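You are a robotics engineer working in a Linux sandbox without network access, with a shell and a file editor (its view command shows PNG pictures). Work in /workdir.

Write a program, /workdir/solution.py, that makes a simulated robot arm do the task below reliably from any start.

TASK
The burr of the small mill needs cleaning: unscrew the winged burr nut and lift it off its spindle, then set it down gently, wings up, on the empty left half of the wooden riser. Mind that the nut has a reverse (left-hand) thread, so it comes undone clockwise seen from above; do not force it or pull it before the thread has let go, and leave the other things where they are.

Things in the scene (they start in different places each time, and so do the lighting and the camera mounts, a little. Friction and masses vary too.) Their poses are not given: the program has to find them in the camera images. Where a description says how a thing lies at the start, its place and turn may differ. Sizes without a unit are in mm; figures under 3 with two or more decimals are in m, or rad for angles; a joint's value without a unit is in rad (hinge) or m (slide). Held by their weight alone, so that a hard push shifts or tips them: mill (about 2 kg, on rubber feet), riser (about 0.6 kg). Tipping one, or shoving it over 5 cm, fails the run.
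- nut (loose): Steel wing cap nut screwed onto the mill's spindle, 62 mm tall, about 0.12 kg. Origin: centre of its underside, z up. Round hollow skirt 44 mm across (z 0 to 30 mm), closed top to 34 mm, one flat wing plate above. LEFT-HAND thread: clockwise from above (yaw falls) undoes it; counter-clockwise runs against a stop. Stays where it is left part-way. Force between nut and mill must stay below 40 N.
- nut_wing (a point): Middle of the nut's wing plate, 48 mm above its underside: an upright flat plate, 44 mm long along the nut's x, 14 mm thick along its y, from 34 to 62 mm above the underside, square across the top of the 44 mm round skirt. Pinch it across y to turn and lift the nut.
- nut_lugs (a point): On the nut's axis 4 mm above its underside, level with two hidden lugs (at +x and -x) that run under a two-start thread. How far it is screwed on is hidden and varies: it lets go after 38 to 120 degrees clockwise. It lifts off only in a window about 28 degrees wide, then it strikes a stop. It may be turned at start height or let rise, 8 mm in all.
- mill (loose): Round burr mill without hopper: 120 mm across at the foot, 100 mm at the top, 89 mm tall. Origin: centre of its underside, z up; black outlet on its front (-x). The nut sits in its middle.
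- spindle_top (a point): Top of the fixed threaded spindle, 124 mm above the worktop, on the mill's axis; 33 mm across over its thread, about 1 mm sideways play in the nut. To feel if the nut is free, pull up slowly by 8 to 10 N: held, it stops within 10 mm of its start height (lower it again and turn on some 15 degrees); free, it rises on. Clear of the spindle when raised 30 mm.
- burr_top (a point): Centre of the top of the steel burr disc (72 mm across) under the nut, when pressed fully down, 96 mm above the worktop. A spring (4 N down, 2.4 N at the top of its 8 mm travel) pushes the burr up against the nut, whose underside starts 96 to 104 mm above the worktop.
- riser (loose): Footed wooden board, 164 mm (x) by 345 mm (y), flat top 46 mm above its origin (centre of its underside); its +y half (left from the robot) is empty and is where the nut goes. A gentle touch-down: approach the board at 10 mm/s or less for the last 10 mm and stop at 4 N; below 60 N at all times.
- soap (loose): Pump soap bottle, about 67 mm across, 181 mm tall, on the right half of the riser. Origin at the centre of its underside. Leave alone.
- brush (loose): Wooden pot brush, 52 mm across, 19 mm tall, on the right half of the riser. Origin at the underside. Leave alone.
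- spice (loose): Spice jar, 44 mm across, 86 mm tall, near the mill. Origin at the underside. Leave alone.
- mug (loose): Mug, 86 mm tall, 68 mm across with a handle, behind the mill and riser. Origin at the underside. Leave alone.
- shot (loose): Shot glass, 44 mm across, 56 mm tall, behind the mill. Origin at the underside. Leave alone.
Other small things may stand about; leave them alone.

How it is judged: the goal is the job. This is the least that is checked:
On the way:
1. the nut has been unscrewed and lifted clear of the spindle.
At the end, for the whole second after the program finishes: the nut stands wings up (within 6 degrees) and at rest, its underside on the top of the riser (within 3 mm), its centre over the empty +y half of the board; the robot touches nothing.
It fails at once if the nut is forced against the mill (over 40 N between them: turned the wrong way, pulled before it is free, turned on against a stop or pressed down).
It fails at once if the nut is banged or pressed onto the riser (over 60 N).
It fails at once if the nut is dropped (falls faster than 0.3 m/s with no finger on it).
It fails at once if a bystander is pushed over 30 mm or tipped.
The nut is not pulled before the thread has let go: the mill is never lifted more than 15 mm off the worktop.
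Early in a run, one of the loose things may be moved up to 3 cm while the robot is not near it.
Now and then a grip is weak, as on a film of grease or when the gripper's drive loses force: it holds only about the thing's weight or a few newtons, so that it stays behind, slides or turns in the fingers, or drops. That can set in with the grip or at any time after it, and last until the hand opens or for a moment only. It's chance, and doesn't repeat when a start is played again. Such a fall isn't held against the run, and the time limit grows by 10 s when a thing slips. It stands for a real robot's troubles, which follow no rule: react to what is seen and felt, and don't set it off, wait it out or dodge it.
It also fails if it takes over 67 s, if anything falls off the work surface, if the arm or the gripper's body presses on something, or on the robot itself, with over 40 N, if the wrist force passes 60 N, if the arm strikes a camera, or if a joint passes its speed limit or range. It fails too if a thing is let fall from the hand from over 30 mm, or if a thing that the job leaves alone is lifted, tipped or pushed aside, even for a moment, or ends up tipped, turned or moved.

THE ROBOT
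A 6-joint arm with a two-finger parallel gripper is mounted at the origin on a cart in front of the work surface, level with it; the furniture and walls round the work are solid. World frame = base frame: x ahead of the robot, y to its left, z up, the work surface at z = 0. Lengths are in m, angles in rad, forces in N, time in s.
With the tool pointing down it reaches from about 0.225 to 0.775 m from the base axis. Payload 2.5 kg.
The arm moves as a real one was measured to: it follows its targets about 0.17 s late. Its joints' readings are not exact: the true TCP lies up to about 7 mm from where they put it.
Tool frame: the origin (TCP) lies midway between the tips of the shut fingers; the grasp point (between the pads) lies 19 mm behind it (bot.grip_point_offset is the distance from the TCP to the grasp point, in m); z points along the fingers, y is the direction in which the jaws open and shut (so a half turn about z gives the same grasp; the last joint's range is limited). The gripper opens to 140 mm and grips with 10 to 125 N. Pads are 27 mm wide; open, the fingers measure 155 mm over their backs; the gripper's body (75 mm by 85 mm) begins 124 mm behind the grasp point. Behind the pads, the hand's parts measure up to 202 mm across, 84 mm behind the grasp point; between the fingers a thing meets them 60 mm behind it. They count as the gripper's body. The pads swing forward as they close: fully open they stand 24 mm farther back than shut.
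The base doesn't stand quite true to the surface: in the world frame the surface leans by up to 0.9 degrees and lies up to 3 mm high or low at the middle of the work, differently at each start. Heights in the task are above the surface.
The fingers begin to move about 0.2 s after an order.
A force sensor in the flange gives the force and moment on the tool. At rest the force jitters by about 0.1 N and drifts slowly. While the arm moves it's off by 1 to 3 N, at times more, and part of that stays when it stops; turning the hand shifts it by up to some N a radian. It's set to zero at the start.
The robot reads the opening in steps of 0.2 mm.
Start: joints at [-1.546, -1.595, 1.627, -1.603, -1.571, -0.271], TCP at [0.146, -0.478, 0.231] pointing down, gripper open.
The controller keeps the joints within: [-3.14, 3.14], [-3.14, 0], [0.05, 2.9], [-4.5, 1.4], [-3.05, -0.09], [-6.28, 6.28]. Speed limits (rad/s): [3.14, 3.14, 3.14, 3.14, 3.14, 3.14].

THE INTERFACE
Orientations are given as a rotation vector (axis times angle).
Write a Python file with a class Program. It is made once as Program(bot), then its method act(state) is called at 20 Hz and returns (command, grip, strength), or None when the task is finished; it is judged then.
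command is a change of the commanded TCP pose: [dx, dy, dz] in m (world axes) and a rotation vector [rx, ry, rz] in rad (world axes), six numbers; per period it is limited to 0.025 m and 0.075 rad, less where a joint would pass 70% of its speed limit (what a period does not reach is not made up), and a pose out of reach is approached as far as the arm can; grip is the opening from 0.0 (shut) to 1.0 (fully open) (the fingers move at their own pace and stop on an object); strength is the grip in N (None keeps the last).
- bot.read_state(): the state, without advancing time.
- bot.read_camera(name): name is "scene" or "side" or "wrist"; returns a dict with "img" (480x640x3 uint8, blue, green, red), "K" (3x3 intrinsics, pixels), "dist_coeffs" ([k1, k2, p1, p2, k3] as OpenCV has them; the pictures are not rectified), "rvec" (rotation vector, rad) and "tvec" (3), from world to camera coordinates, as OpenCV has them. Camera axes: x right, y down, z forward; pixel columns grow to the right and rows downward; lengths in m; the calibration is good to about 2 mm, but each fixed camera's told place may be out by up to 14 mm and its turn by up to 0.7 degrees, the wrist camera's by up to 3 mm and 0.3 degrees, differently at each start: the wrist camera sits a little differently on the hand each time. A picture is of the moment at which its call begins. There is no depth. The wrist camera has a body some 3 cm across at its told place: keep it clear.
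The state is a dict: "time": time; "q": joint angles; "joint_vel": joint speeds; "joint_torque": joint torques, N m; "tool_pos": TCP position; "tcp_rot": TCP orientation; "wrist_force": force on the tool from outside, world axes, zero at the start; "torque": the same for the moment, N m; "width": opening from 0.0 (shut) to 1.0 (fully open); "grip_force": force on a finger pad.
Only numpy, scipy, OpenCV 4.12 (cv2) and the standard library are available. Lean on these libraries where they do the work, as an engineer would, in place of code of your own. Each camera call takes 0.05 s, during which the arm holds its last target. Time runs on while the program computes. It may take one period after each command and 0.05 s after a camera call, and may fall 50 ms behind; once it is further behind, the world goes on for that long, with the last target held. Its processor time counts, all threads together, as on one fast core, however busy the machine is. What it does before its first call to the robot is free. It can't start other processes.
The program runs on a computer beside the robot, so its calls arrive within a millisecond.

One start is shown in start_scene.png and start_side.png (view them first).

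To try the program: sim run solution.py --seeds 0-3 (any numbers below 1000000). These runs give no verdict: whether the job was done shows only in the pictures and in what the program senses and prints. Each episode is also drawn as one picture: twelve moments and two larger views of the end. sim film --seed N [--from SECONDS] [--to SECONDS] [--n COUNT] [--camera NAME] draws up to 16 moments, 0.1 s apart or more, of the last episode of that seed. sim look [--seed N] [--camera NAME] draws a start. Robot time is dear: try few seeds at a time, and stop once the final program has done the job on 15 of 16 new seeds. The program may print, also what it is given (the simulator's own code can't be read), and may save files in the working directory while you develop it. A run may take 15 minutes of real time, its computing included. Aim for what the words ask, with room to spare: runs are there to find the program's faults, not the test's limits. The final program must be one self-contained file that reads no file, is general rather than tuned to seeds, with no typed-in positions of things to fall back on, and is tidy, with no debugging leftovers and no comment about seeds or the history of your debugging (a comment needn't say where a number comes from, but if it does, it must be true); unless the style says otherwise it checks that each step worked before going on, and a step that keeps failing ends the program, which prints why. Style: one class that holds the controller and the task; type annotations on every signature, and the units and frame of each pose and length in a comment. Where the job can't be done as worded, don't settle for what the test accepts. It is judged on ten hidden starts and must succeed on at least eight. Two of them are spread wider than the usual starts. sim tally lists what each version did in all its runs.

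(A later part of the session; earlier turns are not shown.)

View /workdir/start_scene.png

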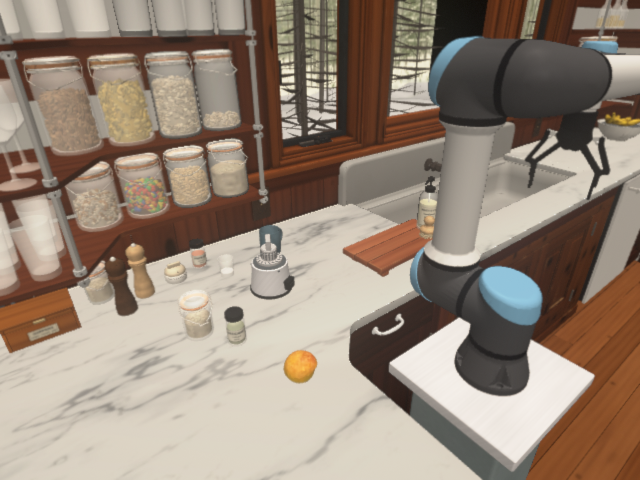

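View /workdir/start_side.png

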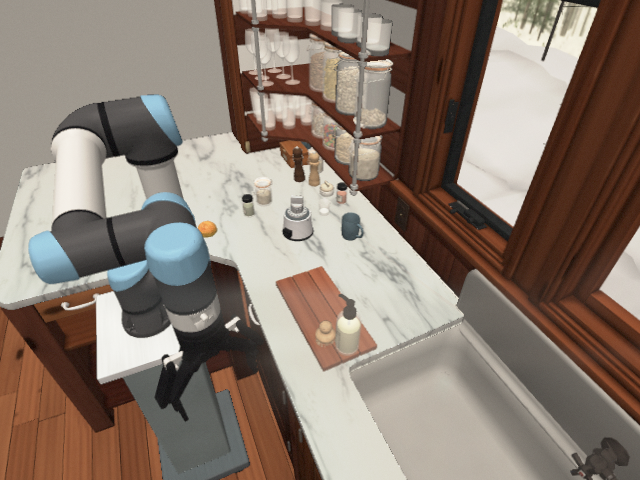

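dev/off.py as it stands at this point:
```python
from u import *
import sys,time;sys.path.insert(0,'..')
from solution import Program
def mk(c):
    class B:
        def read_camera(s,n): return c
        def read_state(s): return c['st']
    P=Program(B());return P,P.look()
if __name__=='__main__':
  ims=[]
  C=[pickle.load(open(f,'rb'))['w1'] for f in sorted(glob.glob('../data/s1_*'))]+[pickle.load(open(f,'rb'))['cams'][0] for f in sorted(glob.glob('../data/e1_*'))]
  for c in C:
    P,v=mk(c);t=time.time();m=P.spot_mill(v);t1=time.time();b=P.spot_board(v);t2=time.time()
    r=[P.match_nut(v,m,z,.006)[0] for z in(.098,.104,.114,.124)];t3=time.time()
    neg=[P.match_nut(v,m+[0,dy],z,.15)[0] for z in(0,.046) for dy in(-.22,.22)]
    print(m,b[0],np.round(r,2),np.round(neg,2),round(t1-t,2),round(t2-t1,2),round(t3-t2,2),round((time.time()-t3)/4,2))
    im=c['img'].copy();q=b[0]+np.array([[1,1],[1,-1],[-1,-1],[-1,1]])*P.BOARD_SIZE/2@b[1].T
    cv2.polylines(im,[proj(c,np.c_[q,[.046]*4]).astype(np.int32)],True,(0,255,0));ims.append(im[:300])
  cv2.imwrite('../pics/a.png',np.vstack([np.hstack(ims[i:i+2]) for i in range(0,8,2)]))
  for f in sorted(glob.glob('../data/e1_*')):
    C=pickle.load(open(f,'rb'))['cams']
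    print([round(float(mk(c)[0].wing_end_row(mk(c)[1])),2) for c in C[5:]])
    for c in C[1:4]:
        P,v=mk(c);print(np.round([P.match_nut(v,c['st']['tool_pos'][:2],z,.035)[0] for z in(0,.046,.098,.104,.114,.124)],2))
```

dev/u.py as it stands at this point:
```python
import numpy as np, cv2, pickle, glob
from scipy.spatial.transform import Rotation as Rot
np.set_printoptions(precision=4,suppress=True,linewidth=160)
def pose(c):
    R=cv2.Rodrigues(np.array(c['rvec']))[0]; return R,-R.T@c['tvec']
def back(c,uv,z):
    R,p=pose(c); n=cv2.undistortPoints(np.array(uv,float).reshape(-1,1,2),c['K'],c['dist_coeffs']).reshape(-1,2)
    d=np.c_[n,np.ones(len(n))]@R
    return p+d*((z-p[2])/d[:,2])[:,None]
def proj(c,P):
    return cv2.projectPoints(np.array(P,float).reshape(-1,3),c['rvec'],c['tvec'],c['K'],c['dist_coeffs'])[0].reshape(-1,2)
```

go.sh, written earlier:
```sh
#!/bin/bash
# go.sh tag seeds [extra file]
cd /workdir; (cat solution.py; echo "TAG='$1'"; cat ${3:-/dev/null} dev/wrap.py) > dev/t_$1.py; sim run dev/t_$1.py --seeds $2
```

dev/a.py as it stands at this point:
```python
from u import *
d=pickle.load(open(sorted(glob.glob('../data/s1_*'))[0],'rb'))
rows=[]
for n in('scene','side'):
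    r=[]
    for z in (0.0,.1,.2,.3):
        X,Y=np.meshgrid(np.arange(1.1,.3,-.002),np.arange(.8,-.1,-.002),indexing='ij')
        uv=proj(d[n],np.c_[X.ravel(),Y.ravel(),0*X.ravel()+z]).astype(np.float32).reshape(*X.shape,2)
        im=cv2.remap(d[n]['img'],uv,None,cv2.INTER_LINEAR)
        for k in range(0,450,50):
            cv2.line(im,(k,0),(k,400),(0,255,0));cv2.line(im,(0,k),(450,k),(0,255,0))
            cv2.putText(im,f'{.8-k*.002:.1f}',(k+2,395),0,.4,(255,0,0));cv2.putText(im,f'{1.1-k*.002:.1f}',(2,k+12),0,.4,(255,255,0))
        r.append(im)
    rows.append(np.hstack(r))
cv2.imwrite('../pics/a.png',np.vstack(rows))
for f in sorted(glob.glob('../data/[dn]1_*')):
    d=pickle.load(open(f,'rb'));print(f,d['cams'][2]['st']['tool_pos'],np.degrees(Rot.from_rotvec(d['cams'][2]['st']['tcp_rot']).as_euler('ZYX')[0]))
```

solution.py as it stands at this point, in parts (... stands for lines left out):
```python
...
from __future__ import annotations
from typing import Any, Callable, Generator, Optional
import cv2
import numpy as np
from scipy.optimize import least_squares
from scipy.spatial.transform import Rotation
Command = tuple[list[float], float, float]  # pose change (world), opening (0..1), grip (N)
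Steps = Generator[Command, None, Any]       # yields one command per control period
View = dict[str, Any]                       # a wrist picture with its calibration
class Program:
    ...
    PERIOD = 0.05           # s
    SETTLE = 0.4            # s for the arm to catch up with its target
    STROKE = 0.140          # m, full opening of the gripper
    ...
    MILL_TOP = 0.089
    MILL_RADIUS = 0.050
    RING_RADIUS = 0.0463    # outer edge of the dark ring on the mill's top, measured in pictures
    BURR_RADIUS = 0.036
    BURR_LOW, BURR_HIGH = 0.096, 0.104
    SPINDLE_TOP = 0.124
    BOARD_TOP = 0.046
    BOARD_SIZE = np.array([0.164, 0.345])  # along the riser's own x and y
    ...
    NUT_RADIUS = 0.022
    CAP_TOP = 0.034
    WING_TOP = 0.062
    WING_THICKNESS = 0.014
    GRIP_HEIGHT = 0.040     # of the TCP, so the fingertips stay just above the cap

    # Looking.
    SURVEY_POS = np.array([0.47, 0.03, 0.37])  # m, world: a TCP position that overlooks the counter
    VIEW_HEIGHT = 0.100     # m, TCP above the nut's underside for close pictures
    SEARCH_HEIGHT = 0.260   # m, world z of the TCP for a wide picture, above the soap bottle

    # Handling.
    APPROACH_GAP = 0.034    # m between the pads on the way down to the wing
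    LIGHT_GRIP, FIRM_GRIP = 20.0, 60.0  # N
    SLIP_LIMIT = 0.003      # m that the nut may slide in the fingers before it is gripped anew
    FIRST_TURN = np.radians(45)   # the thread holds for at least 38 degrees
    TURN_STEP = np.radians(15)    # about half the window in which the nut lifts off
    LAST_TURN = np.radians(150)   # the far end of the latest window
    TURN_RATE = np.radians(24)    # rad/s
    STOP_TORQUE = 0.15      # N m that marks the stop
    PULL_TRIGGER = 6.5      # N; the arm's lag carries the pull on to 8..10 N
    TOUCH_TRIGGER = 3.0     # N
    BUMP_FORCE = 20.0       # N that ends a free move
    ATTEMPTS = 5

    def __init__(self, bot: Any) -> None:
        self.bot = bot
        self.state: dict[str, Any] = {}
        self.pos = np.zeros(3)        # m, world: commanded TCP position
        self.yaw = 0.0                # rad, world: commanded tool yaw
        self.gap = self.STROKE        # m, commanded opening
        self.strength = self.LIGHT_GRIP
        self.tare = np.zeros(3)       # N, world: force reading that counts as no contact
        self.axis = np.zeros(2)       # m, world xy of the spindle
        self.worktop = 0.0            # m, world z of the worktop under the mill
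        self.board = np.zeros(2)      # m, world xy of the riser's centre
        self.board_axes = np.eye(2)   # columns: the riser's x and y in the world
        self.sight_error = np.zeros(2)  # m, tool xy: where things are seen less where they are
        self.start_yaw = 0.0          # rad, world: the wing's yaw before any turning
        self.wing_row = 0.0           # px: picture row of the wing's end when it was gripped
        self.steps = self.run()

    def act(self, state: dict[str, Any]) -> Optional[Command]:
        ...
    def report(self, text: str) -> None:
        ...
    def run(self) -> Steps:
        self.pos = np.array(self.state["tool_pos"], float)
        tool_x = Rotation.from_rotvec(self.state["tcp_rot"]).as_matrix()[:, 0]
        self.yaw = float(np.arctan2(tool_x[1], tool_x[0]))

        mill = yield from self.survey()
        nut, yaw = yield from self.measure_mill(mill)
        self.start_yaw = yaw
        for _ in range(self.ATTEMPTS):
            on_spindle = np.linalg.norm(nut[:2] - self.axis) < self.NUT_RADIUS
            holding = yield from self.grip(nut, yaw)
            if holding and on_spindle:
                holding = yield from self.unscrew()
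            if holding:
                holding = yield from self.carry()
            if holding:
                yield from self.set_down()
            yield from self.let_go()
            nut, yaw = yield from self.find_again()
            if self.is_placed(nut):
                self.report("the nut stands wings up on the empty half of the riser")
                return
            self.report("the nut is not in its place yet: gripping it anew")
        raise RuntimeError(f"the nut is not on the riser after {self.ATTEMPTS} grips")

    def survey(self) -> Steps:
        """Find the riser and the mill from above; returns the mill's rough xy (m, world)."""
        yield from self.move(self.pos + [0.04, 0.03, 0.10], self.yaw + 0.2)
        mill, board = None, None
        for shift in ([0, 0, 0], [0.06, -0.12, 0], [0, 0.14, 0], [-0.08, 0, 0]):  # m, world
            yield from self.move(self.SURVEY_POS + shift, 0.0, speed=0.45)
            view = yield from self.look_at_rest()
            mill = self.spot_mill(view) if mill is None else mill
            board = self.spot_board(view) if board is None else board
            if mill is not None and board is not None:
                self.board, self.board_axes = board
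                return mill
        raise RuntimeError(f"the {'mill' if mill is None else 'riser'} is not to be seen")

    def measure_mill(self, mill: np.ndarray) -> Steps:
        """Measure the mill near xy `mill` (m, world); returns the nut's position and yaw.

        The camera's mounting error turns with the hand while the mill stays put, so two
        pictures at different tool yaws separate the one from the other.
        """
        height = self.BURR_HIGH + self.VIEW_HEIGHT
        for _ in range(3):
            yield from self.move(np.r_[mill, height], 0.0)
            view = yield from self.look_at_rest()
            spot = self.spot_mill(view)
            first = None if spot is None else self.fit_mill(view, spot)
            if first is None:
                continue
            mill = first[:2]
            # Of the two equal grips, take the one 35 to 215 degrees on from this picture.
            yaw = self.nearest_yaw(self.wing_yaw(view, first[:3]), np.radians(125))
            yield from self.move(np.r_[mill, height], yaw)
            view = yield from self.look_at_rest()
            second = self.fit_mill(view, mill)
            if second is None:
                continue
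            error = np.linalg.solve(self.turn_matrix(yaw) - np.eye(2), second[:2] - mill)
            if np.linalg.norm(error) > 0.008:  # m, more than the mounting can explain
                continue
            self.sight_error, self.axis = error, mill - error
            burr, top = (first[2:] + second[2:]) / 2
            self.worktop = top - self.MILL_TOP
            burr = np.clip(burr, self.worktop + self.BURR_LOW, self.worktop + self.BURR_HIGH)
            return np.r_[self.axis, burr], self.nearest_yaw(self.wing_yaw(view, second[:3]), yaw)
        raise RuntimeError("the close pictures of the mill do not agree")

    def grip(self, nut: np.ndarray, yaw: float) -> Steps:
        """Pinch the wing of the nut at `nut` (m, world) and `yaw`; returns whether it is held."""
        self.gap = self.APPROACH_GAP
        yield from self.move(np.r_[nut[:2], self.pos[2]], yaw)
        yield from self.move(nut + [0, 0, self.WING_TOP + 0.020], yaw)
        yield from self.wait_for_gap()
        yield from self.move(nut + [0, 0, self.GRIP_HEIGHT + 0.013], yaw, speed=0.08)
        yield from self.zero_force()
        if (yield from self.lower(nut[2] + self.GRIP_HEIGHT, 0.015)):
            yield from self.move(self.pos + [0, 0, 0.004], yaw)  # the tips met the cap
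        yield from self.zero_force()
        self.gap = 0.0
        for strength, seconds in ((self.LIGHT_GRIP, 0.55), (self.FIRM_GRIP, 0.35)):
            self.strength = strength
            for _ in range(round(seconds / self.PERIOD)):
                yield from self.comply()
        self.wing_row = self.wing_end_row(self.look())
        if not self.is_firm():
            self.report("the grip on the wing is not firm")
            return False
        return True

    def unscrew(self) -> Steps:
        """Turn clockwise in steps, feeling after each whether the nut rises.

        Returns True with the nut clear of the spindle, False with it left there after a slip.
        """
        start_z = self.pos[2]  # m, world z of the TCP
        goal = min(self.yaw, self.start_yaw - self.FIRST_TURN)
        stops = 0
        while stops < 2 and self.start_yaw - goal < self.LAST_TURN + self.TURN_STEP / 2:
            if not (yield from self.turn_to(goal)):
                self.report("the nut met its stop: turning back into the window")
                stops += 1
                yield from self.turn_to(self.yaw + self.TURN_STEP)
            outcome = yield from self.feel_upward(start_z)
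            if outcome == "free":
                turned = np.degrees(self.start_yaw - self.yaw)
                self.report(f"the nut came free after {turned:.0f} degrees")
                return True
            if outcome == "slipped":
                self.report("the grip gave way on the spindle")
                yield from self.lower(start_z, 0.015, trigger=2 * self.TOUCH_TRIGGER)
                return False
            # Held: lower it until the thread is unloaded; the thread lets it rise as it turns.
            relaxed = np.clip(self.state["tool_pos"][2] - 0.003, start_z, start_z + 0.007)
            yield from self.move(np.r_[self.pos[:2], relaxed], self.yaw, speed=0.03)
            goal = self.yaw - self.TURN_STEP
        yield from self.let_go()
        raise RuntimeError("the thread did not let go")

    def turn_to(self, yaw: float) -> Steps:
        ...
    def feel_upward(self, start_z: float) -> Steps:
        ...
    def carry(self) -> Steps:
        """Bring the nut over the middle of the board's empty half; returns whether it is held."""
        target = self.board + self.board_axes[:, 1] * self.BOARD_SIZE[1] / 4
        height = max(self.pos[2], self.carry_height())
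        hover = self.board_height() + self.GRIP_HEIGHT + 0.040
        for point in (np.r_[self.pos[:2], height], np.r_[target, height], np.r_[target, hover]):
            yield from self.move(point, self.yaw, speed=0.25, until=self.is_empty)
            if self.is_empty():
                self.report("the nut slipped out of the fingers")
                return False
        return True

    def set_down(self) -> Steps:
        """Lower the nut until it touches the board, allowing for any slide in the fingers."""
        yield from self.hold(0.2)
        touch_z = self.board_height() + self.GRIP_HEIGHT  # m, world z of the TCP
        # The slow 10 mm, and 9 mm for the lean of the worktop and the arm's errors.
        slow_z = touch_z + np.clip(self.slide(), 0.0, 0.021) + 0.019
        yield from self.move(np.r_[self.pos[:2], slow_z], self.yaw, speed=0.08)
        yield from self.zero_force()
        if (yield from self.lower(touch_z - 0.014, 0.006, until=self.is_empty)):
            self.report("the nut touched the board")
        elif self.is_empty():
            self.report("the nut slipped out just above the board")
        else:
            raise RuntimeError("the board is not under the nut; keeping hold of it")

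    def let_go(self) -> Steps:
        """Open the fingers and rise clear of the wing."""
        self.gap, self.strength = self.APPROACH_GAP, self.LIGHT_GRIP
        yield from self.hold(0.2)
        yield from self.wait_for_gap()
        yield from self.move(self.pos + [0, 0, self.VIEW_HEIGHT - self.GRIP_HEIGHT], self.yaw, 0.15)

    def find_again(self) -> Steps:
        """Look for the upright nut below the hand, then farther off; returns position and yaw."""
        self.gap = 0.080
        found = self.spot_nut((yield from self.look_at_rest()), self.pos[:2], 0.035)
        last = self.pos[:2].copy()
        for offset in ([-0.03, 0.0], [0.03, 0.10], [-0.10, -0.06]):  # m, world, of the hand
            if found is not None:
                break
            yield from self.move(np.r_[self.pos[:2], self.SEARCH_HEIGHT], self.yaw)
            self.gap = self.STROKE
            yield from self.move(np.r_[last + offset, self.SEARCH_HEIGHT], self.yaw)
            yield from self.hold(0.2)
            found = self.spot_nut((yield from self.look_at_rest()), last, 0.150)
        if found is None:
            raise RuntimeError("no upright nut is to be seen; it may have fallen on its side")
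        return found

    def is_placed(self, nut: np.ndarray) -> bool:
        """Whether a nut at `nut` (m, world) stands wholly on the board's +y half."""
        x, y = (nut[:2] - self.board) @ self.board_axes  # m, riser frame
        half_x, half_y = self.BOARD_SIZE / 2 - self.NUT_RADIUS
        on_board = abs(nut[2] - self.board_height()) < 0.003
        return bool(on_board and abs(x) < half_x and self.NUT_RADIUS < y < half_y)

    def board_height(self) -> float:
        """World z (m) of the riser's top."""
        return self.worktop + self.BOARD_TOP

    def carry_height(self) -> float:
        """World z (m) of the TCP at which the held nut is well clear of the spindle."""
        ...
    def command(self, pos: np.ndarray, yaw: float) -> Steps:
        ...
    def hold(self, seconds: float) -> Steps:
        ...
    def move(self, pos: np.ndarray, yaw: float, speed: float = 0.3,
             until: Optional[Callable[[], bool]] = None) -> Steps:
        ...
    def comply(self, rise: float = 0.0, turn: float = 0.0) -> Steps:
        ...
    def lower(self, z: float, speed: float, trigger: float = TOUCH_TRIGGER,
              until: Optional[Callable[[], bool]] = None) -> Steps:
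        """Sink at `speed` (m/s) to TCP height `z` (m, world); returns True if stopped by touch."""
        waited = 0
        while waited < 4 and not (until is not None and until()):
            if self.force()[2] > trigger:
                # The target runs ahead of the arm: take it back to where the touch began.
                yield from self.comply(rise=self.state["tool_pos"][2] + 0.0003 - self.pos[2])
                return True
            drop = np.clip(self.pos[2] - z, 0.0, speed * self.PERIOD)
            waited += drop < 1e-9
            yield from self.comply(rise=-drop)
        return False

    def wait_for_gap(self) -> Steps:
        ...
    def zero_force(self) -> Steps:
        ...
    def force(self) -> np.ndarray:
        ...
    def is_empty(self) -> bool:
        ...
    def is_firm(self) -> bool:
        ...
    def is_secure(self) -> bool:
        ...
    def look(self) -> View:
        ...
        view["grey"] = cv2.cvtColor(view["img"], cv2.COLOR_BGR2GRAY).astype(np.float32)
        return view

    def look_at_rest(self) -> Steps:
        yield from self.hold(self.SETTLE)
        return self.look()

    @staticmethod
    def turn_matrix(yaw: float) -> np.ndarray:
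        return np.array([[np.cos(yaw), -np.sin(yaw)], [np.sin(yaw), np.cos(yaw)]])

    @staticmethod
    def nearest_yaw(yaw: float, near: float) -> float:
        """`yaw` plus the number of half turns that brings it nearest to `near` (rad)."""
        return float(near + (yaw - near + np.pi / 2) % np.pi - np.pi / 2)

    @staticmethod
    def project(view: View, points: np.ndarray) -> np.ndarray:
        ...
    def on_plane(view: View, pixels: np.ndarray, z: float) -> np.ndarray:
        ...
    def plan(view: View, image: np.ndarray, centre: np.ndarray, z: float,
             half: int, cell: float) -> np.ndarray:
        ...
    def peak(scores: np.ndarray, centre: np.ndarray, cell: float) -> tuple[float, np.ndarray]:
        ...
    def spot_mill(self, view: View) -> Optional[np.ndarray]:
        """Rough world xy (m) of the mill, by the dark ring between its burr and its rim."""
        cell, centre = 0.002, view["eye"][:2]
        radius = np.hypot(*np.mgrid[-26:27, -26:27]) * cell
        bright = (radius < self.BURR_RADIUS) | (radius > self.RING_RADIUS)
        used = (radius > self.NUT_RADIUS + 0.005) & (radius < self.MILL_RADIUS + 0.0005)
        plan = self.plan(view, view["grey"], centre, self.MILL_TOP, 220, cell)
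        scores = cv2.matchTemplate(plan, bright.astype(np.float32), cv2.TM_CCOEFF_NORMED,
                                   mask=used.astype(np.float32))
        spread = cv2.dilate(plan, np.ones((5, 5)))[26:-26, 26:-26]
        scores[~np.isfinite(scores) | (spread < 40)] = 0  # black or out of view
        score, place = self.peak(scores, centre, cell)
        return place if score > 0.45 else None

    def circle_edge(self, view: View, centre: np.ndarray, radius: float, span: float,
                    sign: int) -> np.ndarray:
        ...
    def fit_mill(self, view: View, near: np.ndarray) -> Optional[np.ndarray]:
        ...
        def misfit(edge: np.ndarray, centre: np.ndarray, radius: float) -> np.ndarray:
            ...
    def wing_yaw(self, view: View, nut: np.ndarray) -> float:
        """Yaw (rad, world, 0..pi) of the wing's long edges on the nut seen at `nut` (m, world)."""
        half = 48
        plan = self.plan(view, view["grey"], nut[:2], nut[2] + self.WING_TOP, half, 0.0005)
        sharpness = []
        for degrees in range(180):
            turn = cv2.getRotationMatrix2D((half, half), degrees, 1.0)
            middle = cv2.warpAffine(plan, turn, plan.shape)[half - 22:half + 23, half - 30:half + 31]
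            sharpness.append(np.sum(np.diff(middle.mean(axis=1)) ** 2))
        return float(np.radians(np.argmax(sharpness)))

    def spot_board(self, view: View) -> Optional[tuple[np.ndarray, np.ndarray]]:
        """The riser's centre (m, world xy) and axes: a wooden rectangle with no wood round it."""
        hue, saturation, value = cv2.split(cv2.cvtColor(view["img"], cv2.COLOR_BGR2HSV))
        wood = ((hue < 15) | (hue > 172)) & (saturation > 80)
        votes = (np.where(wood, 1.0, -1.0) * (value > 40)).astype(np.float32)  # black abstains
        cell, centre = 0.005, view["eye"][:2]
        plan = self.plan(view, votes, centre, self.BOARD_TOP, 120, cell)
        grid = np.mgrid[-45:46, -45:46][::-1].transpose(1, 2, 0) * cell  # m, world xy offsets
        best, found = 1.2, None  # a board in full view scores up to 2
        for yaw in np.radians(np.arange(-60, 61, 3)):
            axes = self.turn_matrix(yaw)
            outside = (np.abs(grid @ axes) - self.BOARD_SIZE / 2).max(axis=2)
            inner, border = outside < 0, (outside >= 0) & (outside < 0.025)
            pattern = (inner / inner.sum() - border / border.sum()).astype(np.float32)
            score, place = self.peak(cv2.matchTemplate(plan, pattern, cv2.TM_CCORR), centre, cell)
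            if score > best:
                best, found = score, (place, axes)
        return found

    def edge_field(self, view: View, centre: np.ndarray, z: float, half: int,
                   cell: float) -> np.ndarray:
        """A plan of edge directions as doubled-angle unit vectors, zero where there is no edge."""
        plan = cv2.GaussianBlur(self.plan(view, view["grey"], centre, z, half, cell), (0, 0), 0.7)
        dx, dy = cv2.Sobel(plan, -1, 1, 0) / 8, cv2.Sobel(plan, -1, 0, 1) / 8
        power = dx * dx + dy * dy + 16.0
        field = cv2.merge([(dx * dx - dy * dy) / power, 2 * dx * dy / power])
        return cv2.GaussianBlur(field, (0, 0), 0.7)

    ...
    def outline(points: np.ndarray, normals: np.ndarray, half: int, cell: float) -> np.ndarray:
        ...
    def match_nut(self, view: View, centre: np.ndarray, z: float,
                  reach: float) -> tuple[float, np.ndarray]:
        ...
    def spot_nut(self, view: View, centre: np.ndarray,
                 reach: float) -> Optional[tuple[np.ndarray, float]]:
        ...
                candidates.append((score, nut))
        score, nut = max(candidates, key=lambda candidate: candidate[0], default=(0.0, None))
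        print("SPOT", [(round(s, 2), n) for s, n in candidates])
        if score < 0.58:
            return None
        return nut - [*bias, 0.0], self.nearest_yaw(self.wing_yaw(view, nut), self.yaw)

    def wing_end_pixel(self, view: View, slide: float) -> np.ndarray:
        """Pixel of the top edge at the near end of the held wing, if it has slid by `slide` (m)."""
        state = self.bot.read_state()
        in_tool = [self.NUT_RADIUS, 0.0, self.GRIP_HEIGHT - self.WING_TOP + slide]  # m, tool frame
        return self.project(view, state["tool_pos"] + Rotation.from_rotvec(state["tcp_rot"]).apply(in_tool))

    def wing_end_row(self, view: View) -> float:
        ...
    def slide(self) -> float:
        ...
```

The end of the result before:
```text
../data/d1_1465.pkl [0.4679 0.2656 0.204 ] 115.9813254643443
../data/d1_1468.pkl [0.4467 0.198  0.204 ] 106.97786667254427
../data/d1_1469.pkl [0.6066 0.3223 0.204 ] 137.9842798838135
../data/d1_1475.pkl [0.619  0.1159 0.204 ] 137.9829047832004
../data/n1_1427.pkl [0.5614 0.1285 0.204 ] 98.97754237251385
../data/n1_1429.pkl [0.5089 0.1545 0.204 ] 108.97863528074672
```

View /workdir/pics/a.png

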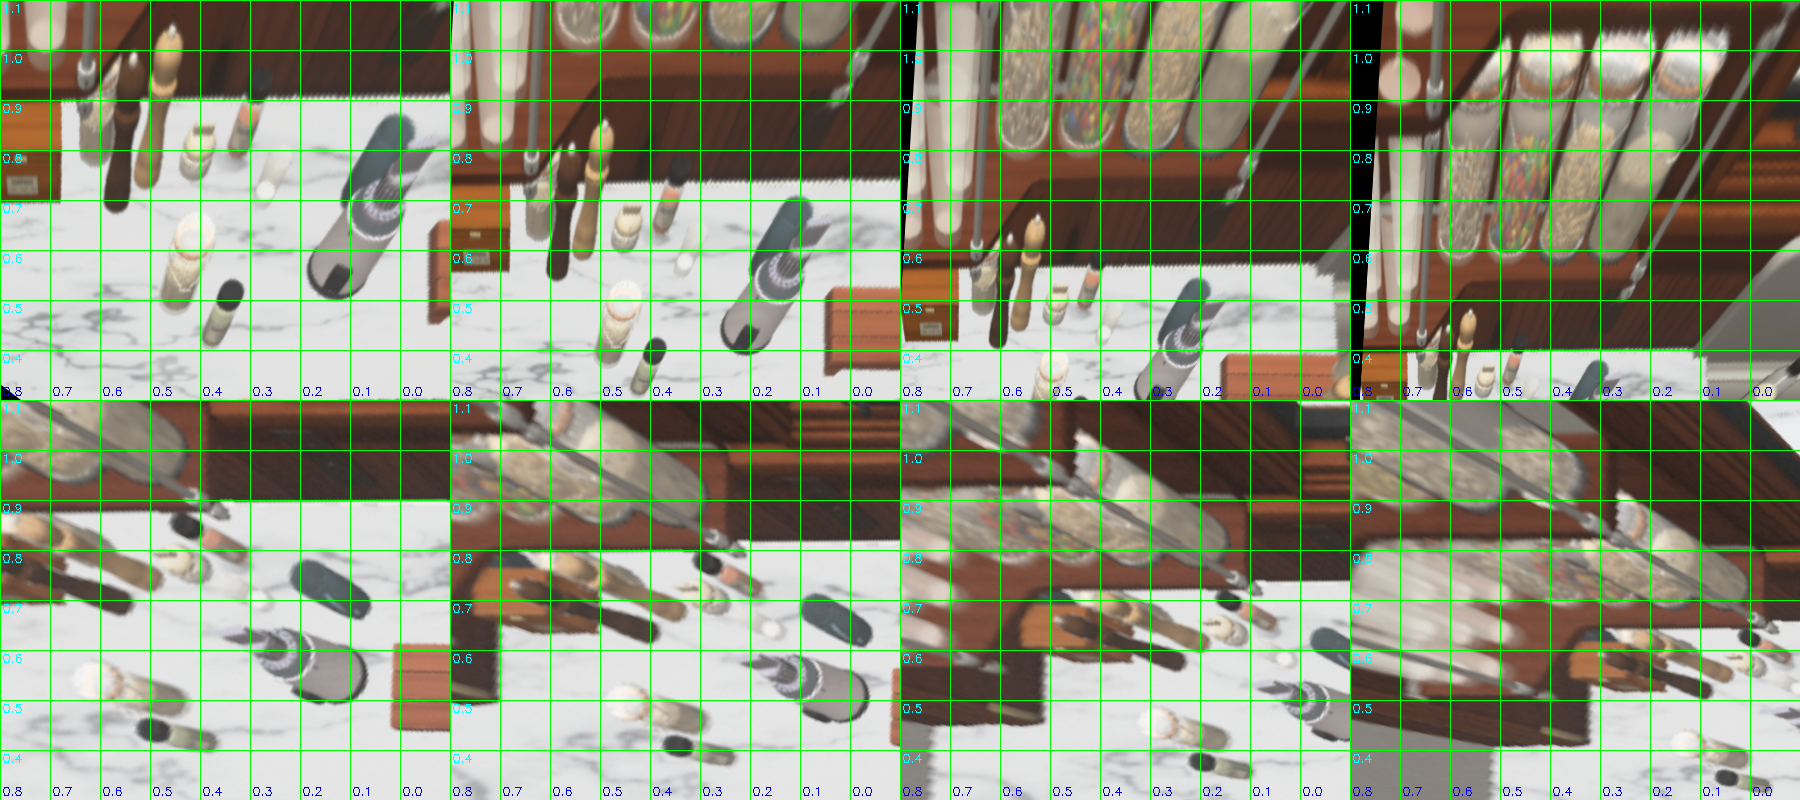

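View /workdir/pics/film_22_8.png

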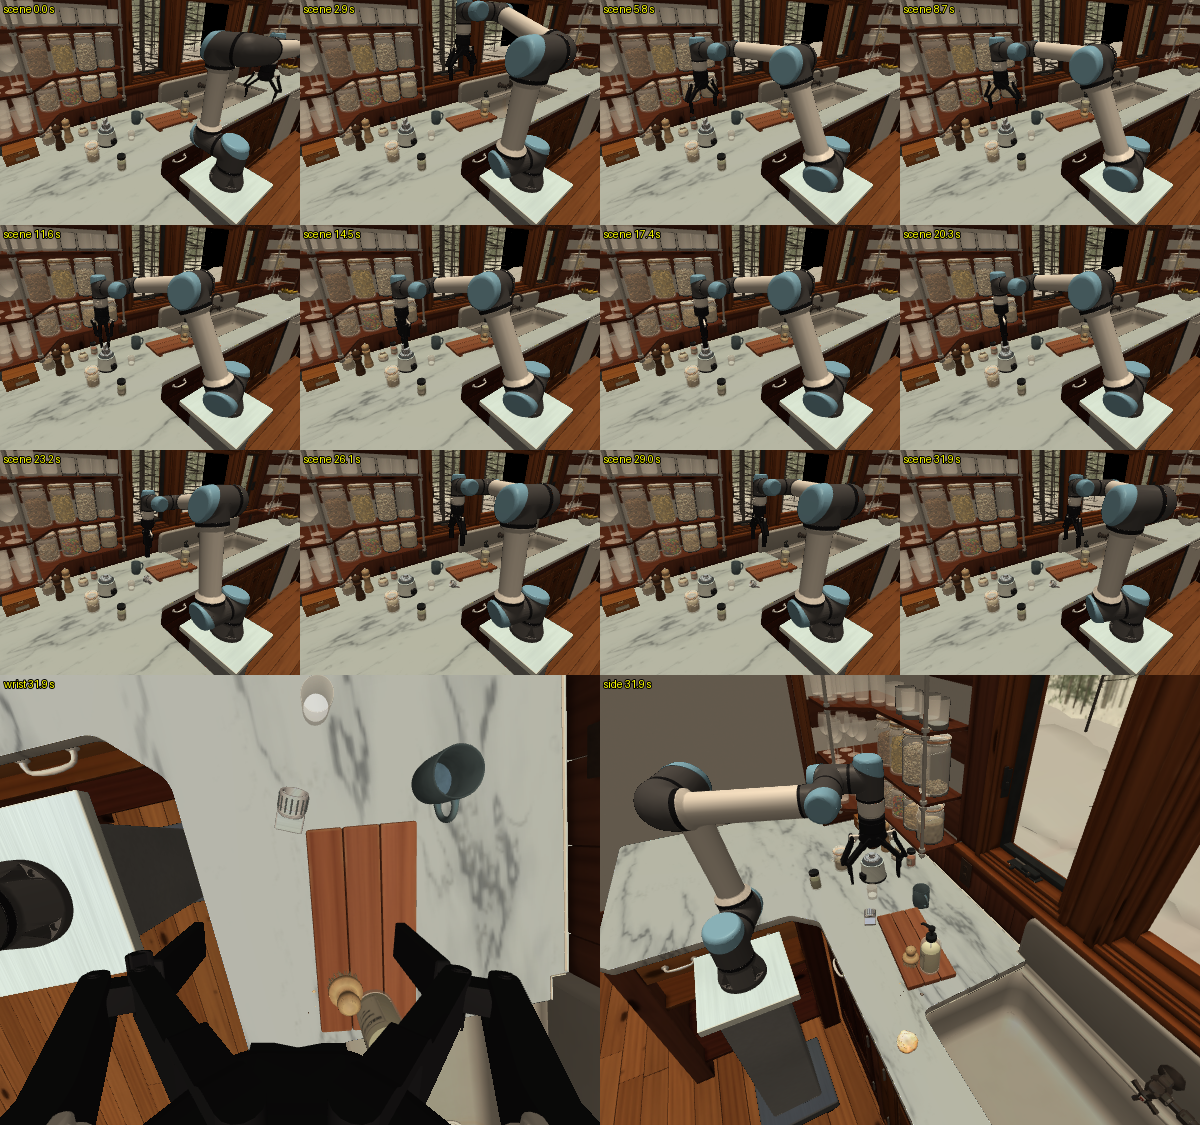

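```bash
cd /workdir; cat > dev/ed.py <<'E'
import re
s=open('solution.py').read()
def rep(a,b):
    global s
    assert s.count(a)==1,a
    s=s.replace(a,b)
def between(a,b,new):
    global s
    i=s.index(a);j=s.index(b,i);s=s[:i]+new+s[j:]
rep('''    SEARCH_HEIGHT = 0.260   # m, world z of the TCP for a wide picture, above the soap bottle
''','''    SEARCH_HEIGHT = 0.280   # m, world z of the TCP for a wide picture, above the soap bottle
    VIEW_GAP = 0.074        # m between the pads, enough to see the mill's top between them
    # The camera stands out along the tool's x; these yaws keep it away from the shelves ahead.
    VIEW_YAW = np.radians(-160)   # for the first close picture
    GRIP_YAW = np.radians(-35)    # of the two equal grips, the one nearer to this is taken
''')
rep("TOUCH_TRIGGER = 3.0     # N","TOUCH_TRIGGER = 2.5     # N; the lag carries a slow touch on to about 4 N")
rep('''        self.sight_error = np.zeros(2)  # m, tool xy: where things are seen less where they are
''','''        self.sight_error = np.zeros(2)  # m, offset of what the camera sees; world xy at yaw 0
''')
between('        for _ in range(self.ATTEMPTS):','    def survey','''        on_spindle = True
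        for _ in range(self.ATTEMPTS):
            holding = yield from self.grip(nut, yaw)
            if holding and on_spindle:
                holding = yield from self.unscrew()
                on_spindle = not holding
            if holding and (yield from self.carry()):
                yield from self.set_down()
            yield from self.let_go()
            nut, yaw = yield from (self.find_on_spindle() if on_spindle else self.find_on_board())
            if not on_spindle and self.is_placed(nut):
                self.report("the nut stands wings up on the empty half of the riser")
                return
            self.report("the nut is not in its place yet: gripping it anew")
        raise RuntimeError(f"the nut is not in its place after {self.ATTEMPTS} grips")

''')
rep('''        for _ in range(3):
            yield from self.move(np.r_[mill, height], 0.0)
''','''        self.gap = self.VIEW_GAP
        yield from self.move(self.pos, -np.pi / 4)
        for _ in range(3):
            yield from self.move(np.r_[mill, height], self.VIEW_YAW)
''')
rep('''            # Of the two equal grips, take the one 35 to 215 degrees on from this picture.
            yaw = self.nearest_yaw(self.wing_yaw(view, first[:3]), np.radians(125))
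''','''            yaw = self.nearest_yaw(self.wing_yaw(view, first[:3]), self.GRIP_YAW)
''')
rep('''            error = np.linalg.solve(self.turn_matrix(yaw) - np.eye(2), second[:2] - mill)
''','''            first_turn = self.turn_matrix(self.VIEW_YAW)
            error = np.linalg.solve(self.turn_matrix(yaw) - first_turn, second[:2] - mill)
''')
rep("error, mill - error","error, mill - first_turn @ error")
rep('''            burr = np.clip(burr, self.worktop + self.BURR_LOW, self.worktop + self.BURR_HIGH)
            return np.r_[self.axis, burr], self.nearest_yaw(self.wing_yaw(view, second[:3]), yaw)
''','''            return self.nut_on_burr(burr), self.nearest_yaw(self.wing_yaw(view, second[:3]), yaw)
''')
rep('''self.GRIP_HEIGHT + 0.013], yaw, speed=0.08)''','''self.GRIP_HEIGHT + 0.017], yaw, speed=0.08)''')
rep("self.GRIP_HEIGHT, 0.015)):","self.GRIP_HEIGHT, 0.014)):")
rep('''                yield from self.turn_to(self.yaw + self.TURN_STEP)
''','''                yield from self.turn_to(self.yaw + self.TURN_STEP)
                yield from self.zero_force()
''')
rep("self.lower(start_z, 0.015, trigger=2 * self.TOUCH_TRIGGER)","self.lower(start_z, 0.010, trigger=5.0, until=self.is_empty)")
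between('        target = self.board + self.board_axes','            yield from self.move(point','''        target = self.target()
        hover = self.board_height() + self.GRIP_HEIGHT + 0.040  # m, world z of the TCP
        height = max(self.pos[2], hover)
        for point in (np.r_[self.pos[:2], height], np.r_[target, height], np.r_[target, hover]):
''')
between('        if (yield from self.lower(touch_z - 0.014','        else:\n            raise RuntimeError("the board is not','''        touched = ((yield from self.lower(slow_z - 0.012, 0.008, until=self.is_empty))
                   or (yield from self.lower(touch_z - 0.014, 0.004, until=self.is_empty)))
        if touched:
            self.report("the nut touched the board")
        elif self.is_empty():
            self.report("the nut slipped out just above the board")
''')
between('    def find_again','    def board_height','''    def find_on_spindle(self) -> Steps:
        """Look again at the nut left on the spindle; returns its position (m, world) and yaw."""
        self.gap = self.VIEW_GAP
        yield from self.move(np.r_[self.axis, self.BURR_HIGH + self.VIEW_HEIGHT], self.yaw)
        for _ in range(3):
            view = yield from self.look_at_rest()
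            seen = self.fit_mill(view, self.axis + self.sight_offset())
            if seen is not None:
                self.axis = seen[:2] - self.sight_offset()
                yaw = self.nearest_yaw(self.wing_yaw(view, seen[:3]), self.yaw)
                return self.nut_on_burr(seen[2]), yaw
        raise RuntimeError("the top of the mill is not to be seen; the nut may lie across it")

    def find_on_board(self) -> Steps:
        """Look for the nut standing on the board; returns its position (m, world) and yaw."""
        self.gap = self.VIEW_GAP
        for height in (self.pos[2], self.SEARCH_HEIGHT):
            yield from self.move(np.r_[self.target(), height], self.yaw)
            view = yield from self.look_at_rest()
            seen = self.spot_nut(view)
            if seen is not None:
                yaw = self.nearest_yaw(self.wing_yaw(view, seen), self.yaw)
                return seen - [*self.sight_offset(), 0.0], yaw
            self.gap = self.STROKE
        raise RuntimeError("the nut does not stand on the board: it fell beside it or on its side")

    def is_placed(self, nut: np.ndarray) -> bool:
        """Whether a nut on the board at `nut` (m, world) is wholly on its +y half."""
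        x, y = (nut[:2] - self.board) @ self.board_axes  # m, riser frame
        half_x, half_y = self.BOARD_SIZE / 2 - self.NUT_RADIUS
        return bool(abs(x) < half_x and self.NUT_RADIUS < y < half_y)

    def nut_on_burr(self, burr_z: float) -> np.ndarray:
        """The nut's position (m, world) when the burr is seen at world `burr_z` (m)."""
        height = np.clip(burr_z - self.worktop, self.BURR_LOW, self.BURR_HIGH)
        return np.r_[self.axis, self.worktop + height]

    def target(self) -> np.ndarray:
        """World xy (m) of the middle of the board's +y half."""
        return self.board + self.board_axes[:, 1] * self.BOARD_SIZE[1] / 4

''')
rep('''        """World z (m) of the riser's top."""''','''        """World z (m) of the riser's top."""''')
rep('''                # The target runs ahead of the arm: take it back to where the touch began.
                yield from self.comply(rise=self.state["tool_pos"][2] + 0.0003 - self.pos[2])
                return True
''','''                # The target runs ahead of the arm: take it back, and see that the touch lasts.
                yield from self.comply(rise=self.state["tool_pos"][2] - self.pos[2])
                yield from self.hold(0.3)
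                if self.force()[2] > 0.6 * trigger:
                    return True
''')
rep('''    @staticmethod
    def turn_matrix''','''    def sight_offset(self) -> np.ndarray:
        """World xy (m) by which the camera sees things displaced at the present yaw."""
        return self.turn_matrix(self.yaw) @ self.sight_error

    @staticmethod
    def turn_matrix''')
rep('''        spread = cv2.dilate(plan, np.ones((5, 5)))[26:-26, 26:-26]
        scores[~np.isfinite(scores) | (spread < 40)] = 0''','''        brightest = cv2.dilate(plan, np.ones((5, 5)))[26:-26, 26:-26]
        scores[~np.isfinite(scores) | (brightest < 40)] = 0''')
between('    def edge_field','    def wing_end_pixel','''    def nut_outline(self, view: View, nut: np.ndarray, yaw: float, half: int,
                    cell: float) -> np.ndarray:
        """Mask of an upright nut at `nut` (m, world) and `yaw` in a plan at its cap's height."""
        angles = np.linspace(0, 2 * np.pi, 32, endpoint=False)
        skirt = self.NUT_RADIUS * np.c_[np.cos(angles), np.sin(angles)]  # m, xy from the axis
        corners = np.array([[1, 1], [1, -1], [-1, -1], [-1, 1]])
        wing = corners * [self.NUT_RADIUS, self.WING_THICKNESS / 2] @ self.turn_matrix(yaw).T
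        mask = np.zeros((2 * half + 1,) * 2, np.uint8)
        for section, heights in ((skirt, (0.0, self.CAP_TOP)), (wing, (self.CAP_TOP, self.WING_TOP))):
            solid = np.vstack([nut + np.c_[section, np.full(len(section), z)] for z in heights])
            flat = self.on_plane(view, self.project(view, solid), nut[2] + self.CAP_TOP)
            cells = np.rint((flat - nut[:2]) / cell).astype(np.int32) + half
            cv2.fillConvexPoly(mask, cv2.convexHull(cells), 1)
        return mask

    def spot_nut(self, view: View) -> Optional[np.ndarray]:
        """Where (m, world) an upright nut is seen on the +y half: its outline against the wood."""
        _, saturation, value = cv2.split(cv2.cvtColor(view["img"], cv2.COLOR_BGR2HSV))
        steel = ((saturation < 80) & (value > 40)).astype(np.float32)
        cell, half = 0.001, 48
        score, nut = 0.0, np.r_[self.target(), self.board_height()]
        for reach in (95, 10):  # cells: the whole half, then again with the outline as seen there
            plan = self.plan(view, steel, nut[:2], nut[2] + self.CAP_TOP, half + reach, cell)
            peaks = []
            for yaw in np.radians(np.arange(0, 180, 15)):
                inner = self.nut_outline(view, nut, yaw, half, cell)
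                border = cv2.dilate(inner, cv2.getStructuringElement(cv2.MORPH_ELLIPSE, (9, 9))) - inner
                pattern = (inner / inner.sum() - border / border.sum()).astype(np.float32)
                peaks.append(self.peak(cv2.matchTemplate(plan, pattern, cv2.TM_CCORR), nut[:2], cell))
            score, nut[:2] = max(peaks, key=lambda peak: peak[0])
        return nut if score > 0.75 else None

''')
open('solution.py','w').write(s)
E
python3 dev/ed.py; cd dev; cat > a.py <<'E'
from off import *
pk=Program.peak
for f in sorted(glob.glob('../data/[dn]1_*')):
    d=pickle.load(open(f,'rb'));C=d['cams']
    b=mk(C[0]);b=b[0].spot_board(b[1])
    for c in C[-4:]:
        P,v=mk(c);P.board,P.board_axes=b;S=[]
        P.peak=lambda *a:(S.append(pk(*a)),S[-1])[1]
        t=time.time();r=P.spot_nut(v);print(f[-11:],round(max(s[0] for s in S[-12:]),2),r,round(time.time()-t,2),None if r is None else np.degrees(P.wing_yaw(v,r)))
E
python3 a.py
```

```text
d1_1465.pkl 0.44 None 0.03 None
d1_1465.pkl 0.28 None 0.03 None
d1_1465.pkl 0.46 None 0.04 None
d1_1465.pkl 0.4 None 0.04 None
d1_1468.pkl 0.36 None 0.03 None
d1_1468.pkl 0.2 None 0.04 None
d1_1468.pkl 0.36 None 0.03 None
d1_1468.pkl 0.19 None 0.03 None
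d1_1469.pkl 0.53 None 0.03 None
d1_1469.pkl 0.46 None 0.03 None
d1_1469.pkl 0.53 None 0.03 None
d1_1469.pkl 0.36 None 0.03 None
d1_1475.pkl 0.43 None 0.03 None
d1_1475.pkl 0.17 None 0.03 None
d1_1475.pkl 0.47 None 0.03 None
d1_1475.pkl 0.18 None 0.04 None
n1_1427.pkl 0.89 [ 0.5209 -0.1103  0.046 ] 0.03 24.000000000000004
n1_1427.pkl 0.89 [ 0.5209 -0.1103  0.046 ] 0.03 24.000000000000004
n1_1427.pkl 0.9 [ 0.5209 -0.1123  0.046 ] 0.03 26.0
n1_1427.pkl 0.91 [ 0.5209 -0.1103  0.046 ] 0.03 24.000000000000004
n1_1429.pkl 0.89 [ 0.5669 -0.0273  0.046 ] 0.03 88.0
n1_1429.pkl 0.91 [ 0.5669 -0.0273  0.046 ] 0.03 169.0
n1_1429.pkl 0.87 [ 0.5669 -0.0273  0.046 ] 0.03 169.0
n1_1429.pkl 0.9 [ 0.5669 -0.0273  0.046 ] 0.03 169.0
```

```bash
cd /workdir; cat > dev/ed.py <<'E'
s=open('solution.py').read()
i=s.index('        half = 48\n        plan = self.plan(view, view["grey"], nut[:2], nut[2] + self.WING_TOP');j=s.index('    def spot_board')
s=s[:i]+'''        half, cell = 48, 0.0005
        plan = self.plan(view, view["grey"], nut[:2], nut[2] + self.WING_TOP, half, cell)
        paired, sharpness = np.zeros(180), np.zeros(180)
        for degrees in range(180):
            turned = cv2.warpAffine(plan, cv2.getRotationMatrix2D((half, half), degrees, 1.0), plan.shape)
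            slopes = np.diff(turned[half - 20:half + 21, half - 30:half + 31], axis=0)
            lines = np.abs(np.median(slopes, axis=1))  # edges that run the whole length
            paired[degrees] = lines[:11].max() * lines[-11:].max()
            sharpness[degrees] = np.sum(slopes.mean(axis=1) ** 2)
        near = (np.argmax(paired) + np.arange(-8, 9)) % 180
        return float(np.radians(near[np.argmax(sharpness[near])]))

'''+s[j:]
open('solution.py','w').write(s)
E
python3 dev/ed.py; cd dev; python3 a.py | grep n1; cat > b.py <<'E'
from off import *
for f in sorted(glob.glob('../data/[dnes]1_*')):
    d=pickle.load(open(f,'rb'));C=d['cams'][:3] if 'cams' in d else [d['w1'],d['w2']]
    o=[]
    for c in C:
        P,v=mk(c);x=P.fit_mill(v,P.spot_mill(v));t=time.time()
        o.append([round(np.degrees(P.wing_yaw(v,x[:3]+e))) for e in([0,0,0],[.001,.001,.003],[-.001,.001,-.003])]);dt=time.time()-t
    print(f,o,round(dt/3,3))
E
python3 b.py
```

```text
n1_1427.pkl 0.89 [ 0.5209 -0.1103  0.046 ] 0.03 24.000000000000004
n1_1427.pkl 0.89 [ 0.5209 -0.1103  0.046 ] 0.03 24.000000000000004
n1_1427.pkl 0.9 [ 0.5209 -0.1123  0.046 ] 0.03 26.0
n1_1427.pkl 0.91 [ 0.5209 -0.1103  0.046 ] 0.03 24.000000000000004
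n1_1429.pkl 0.89 [ 0.5669 -0.0273  0.046 ] 0.03 168.0
n1_1429.pkl 0.91 [ 0.5669 -0.0273  0.046 ] 0.03 169.0
n1_1429.pkl 0.87 [ 0.5669 -0.0273  0.046 ] 0.03 169.0
n1_1429.pkl 0.9 [ 0.5669 -0.0273  0.046 ] 0.03 169.0
../data/d1_1465.pkl [[115, 115, 115], [116, 116, 116], [116, 116, 116]] 0.021
../data/d1_1468.pkl [[108, 109, 108], [107, 107, 107], [107, 108, 107]] 0.021
../data/d1_1469.pkl [[138, 138, 138], [138, 138, 139], [138, 138, 138]] 0.021
../data/d1_1475.pkl [[137, 137, 137], [138, 138, 138], [138, 138, 138]] 0.023
../data/e1_1209.pkl [[98, 98, 98], [98, 98, 98], [98, 99, 99]] 0.023
../data/e1_1211.pkl [[127, 127, 127], [128, 128, 128], [128, 128, 128]] 0.022
../data/n1_1427.pkl [[99, 99, 99], [99, 99, 99], [99, 99, 99]] 0.022
../data/n1_1429.pkl [[109, 109, 109], [109, 109, 109], [109, 109, 109]] 0.021
../data/s1_1016.pkl [[99, 99, 99], [100, 100, 100]] 0.022
../data/s1_1017.pkl [[97, 97, 98], [98, 98, 98]] 0.022
../data/s1_1018.pkl [[109, 109, 109], [109, 109, 109]] 0.022
../data/s1_1019.pkl [[128, 128, 128], [126, 127, 127]] 0.022
../data/s1_1048.pkl [[113, 114, 114], [116, 116, 116]] 0.023
../data/s1_1051.pkl [[108, 108, 108], [108, 108, 108]] 0.022
```

```bash
cd /workdir; sed -i '/yield from self.move(self.pos, -np.pi \/ 4)/d' solution.py; cat > dev/sum.py <<'E'
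from u import *
import sys
ims=[]
for f in sorted(glob.glob(f'../data/{sys.argv[1]}_*')):
    d=pickle.load(open(f,'rb'));L=d['log'];g=lambda k:np.array([s[k] for s in L]);t=g('time');F=g('wrist_force');z=g('tool_pos')[:,2]
    o=f'{f[8:-4]} T={t[-1]:.1f}'
    for tm,m in d['marks']:
        if 'touche' in m:
            i=np.searchsorted(t,tm);b=np.median(F[i-30:i-12,2]);v=-np.diff(z)/np.diff(t)
            fast=np.where(v[:i]>.0098)[0][-1]
            o+=f' touch peak {F[i-12:i+6,2].max()-b:.1f} end {F[i,2]-b:.1f} slow for last {(z[fast+1]-z[i])*1e3:.1f}mm'
    h=(g('grip_force')>40);i0=np.argmax(h);tare=F[i0-20:i0-14].mean(0)
    o+=f' pull {-(F[h,2]-tare[2]).min():.1f} side {np.linalg.norm(F[h,:2]-tare[:2],axis=1).max():.1f} Tz {np.ptp(g("torque")[h,2]):.2f} q6 {g("q")[:,5].max():.1f}'
    print(o);ims.append(d['cams'][-1]['img'][100:340,160:480])
while len(ims)%4: ims.append(ims[0]*0)
cv2.imwrite('../pics/a.png',np.vstack([np.hstack(ims[i:i+4]) for i in range(0,len(ims),4)]))
E
dev/go.sh n2 8,10,11,12; cd dev; python3 sum.py n2
```

```text
seed 8: ran (34.0 s)
  peaks (forces smoothed over 0.04 s; joint_speed as a share of its limit): {'wrist_N': 7.8, 'joint_speed': 0.45}
  printed:
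     22.9 s  the nut came free after 60 degrees
     31.3 s  the nut touched the board
     32.6 s  the nut stands wings up on the empty half of the riser
    slide range mm 0.10262137256625764 sight [-2.2941 -0.6527] top -0.0001 board [ 0.5559 -0.1656] axis [0.6087 0.3229] yaw0 -42.0
    log n2 1688 t 32.65
seed 10: ran (36.45 s)
  peaks (forces smoothed over 0.04 s; joint_speed as a share of its limit): {'wrist_N': 8.21, 'joint_speed': 0.43}
  printed:
     26.4 s  the nut came free after 90 degrees
     33.8 s  the nut touched the board
     35.1 s  the nut stands wings up on the empty half of the riser
    slide range mm 0.2161542959289539 sight [-2.8755  1.0728] top 0.0014 board [ 0.5559 -0.1456] axis [0.6051 0.233 ] yaw0 -78.0
    log n2 1687 t 35.1
seed 11: ran (40.95 s)
  peaks (forces smoothed over 0.04 s; joint_speed as a share of its limit): {'wrist_N': 9.17, 'joint_speed': 0.46}
  printed:
     30.6 s  the nut came free after 120 degrees
     38.2 s  the nut touched the board
     39.6 s  the nut stands wings up on the empty half of the riser
    slide range mm 4.157379121654228 sight [-3.6304 -2.9803] top -0.0061 board [ 0.5409 -0.1056] axis [0.4054 0.2932] yaw0 -83.0
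    log n2 1692 t 39.6
seed 12: stopped at 67.00 s: out of time (67.0 s)
  peaks (forces smoothed over 0.04 s; joint_speed as a share of its limit): {'wrist_N': 8.53, 'joint_speed': 0.42}
  printed:
     28.8 s  the nut came free after 105 degrees
seed 8 drawn, picture: /workdir/pics/film_26_8.png
seed 10 drawn, picture: /workdir/pics/film_26_10.png
seed 11 drawn, picture: /workdir/pics/film_26_11.png
seed 12 drawn, picture: /workdir/pics/film_26_12.png
4 run
n2_1687 T=35.1 touch peak 6.1 end 2.1 slow for last 20.2mm pull 9.0 side 3.4 Tz 0.12 q6 3.1
n2_1688 T=32.6 touch peak 3.0 end -0.5 slow for last 18.1mm pull 8.3 side 5.9 Tz 0.11 q6 3.1
n2_1692 T=39.6 touch peak 3.4 end -0.7 slow for last 16.5mm pull 10.2 side 4.5 Tz 0.10 q6 3.9
```

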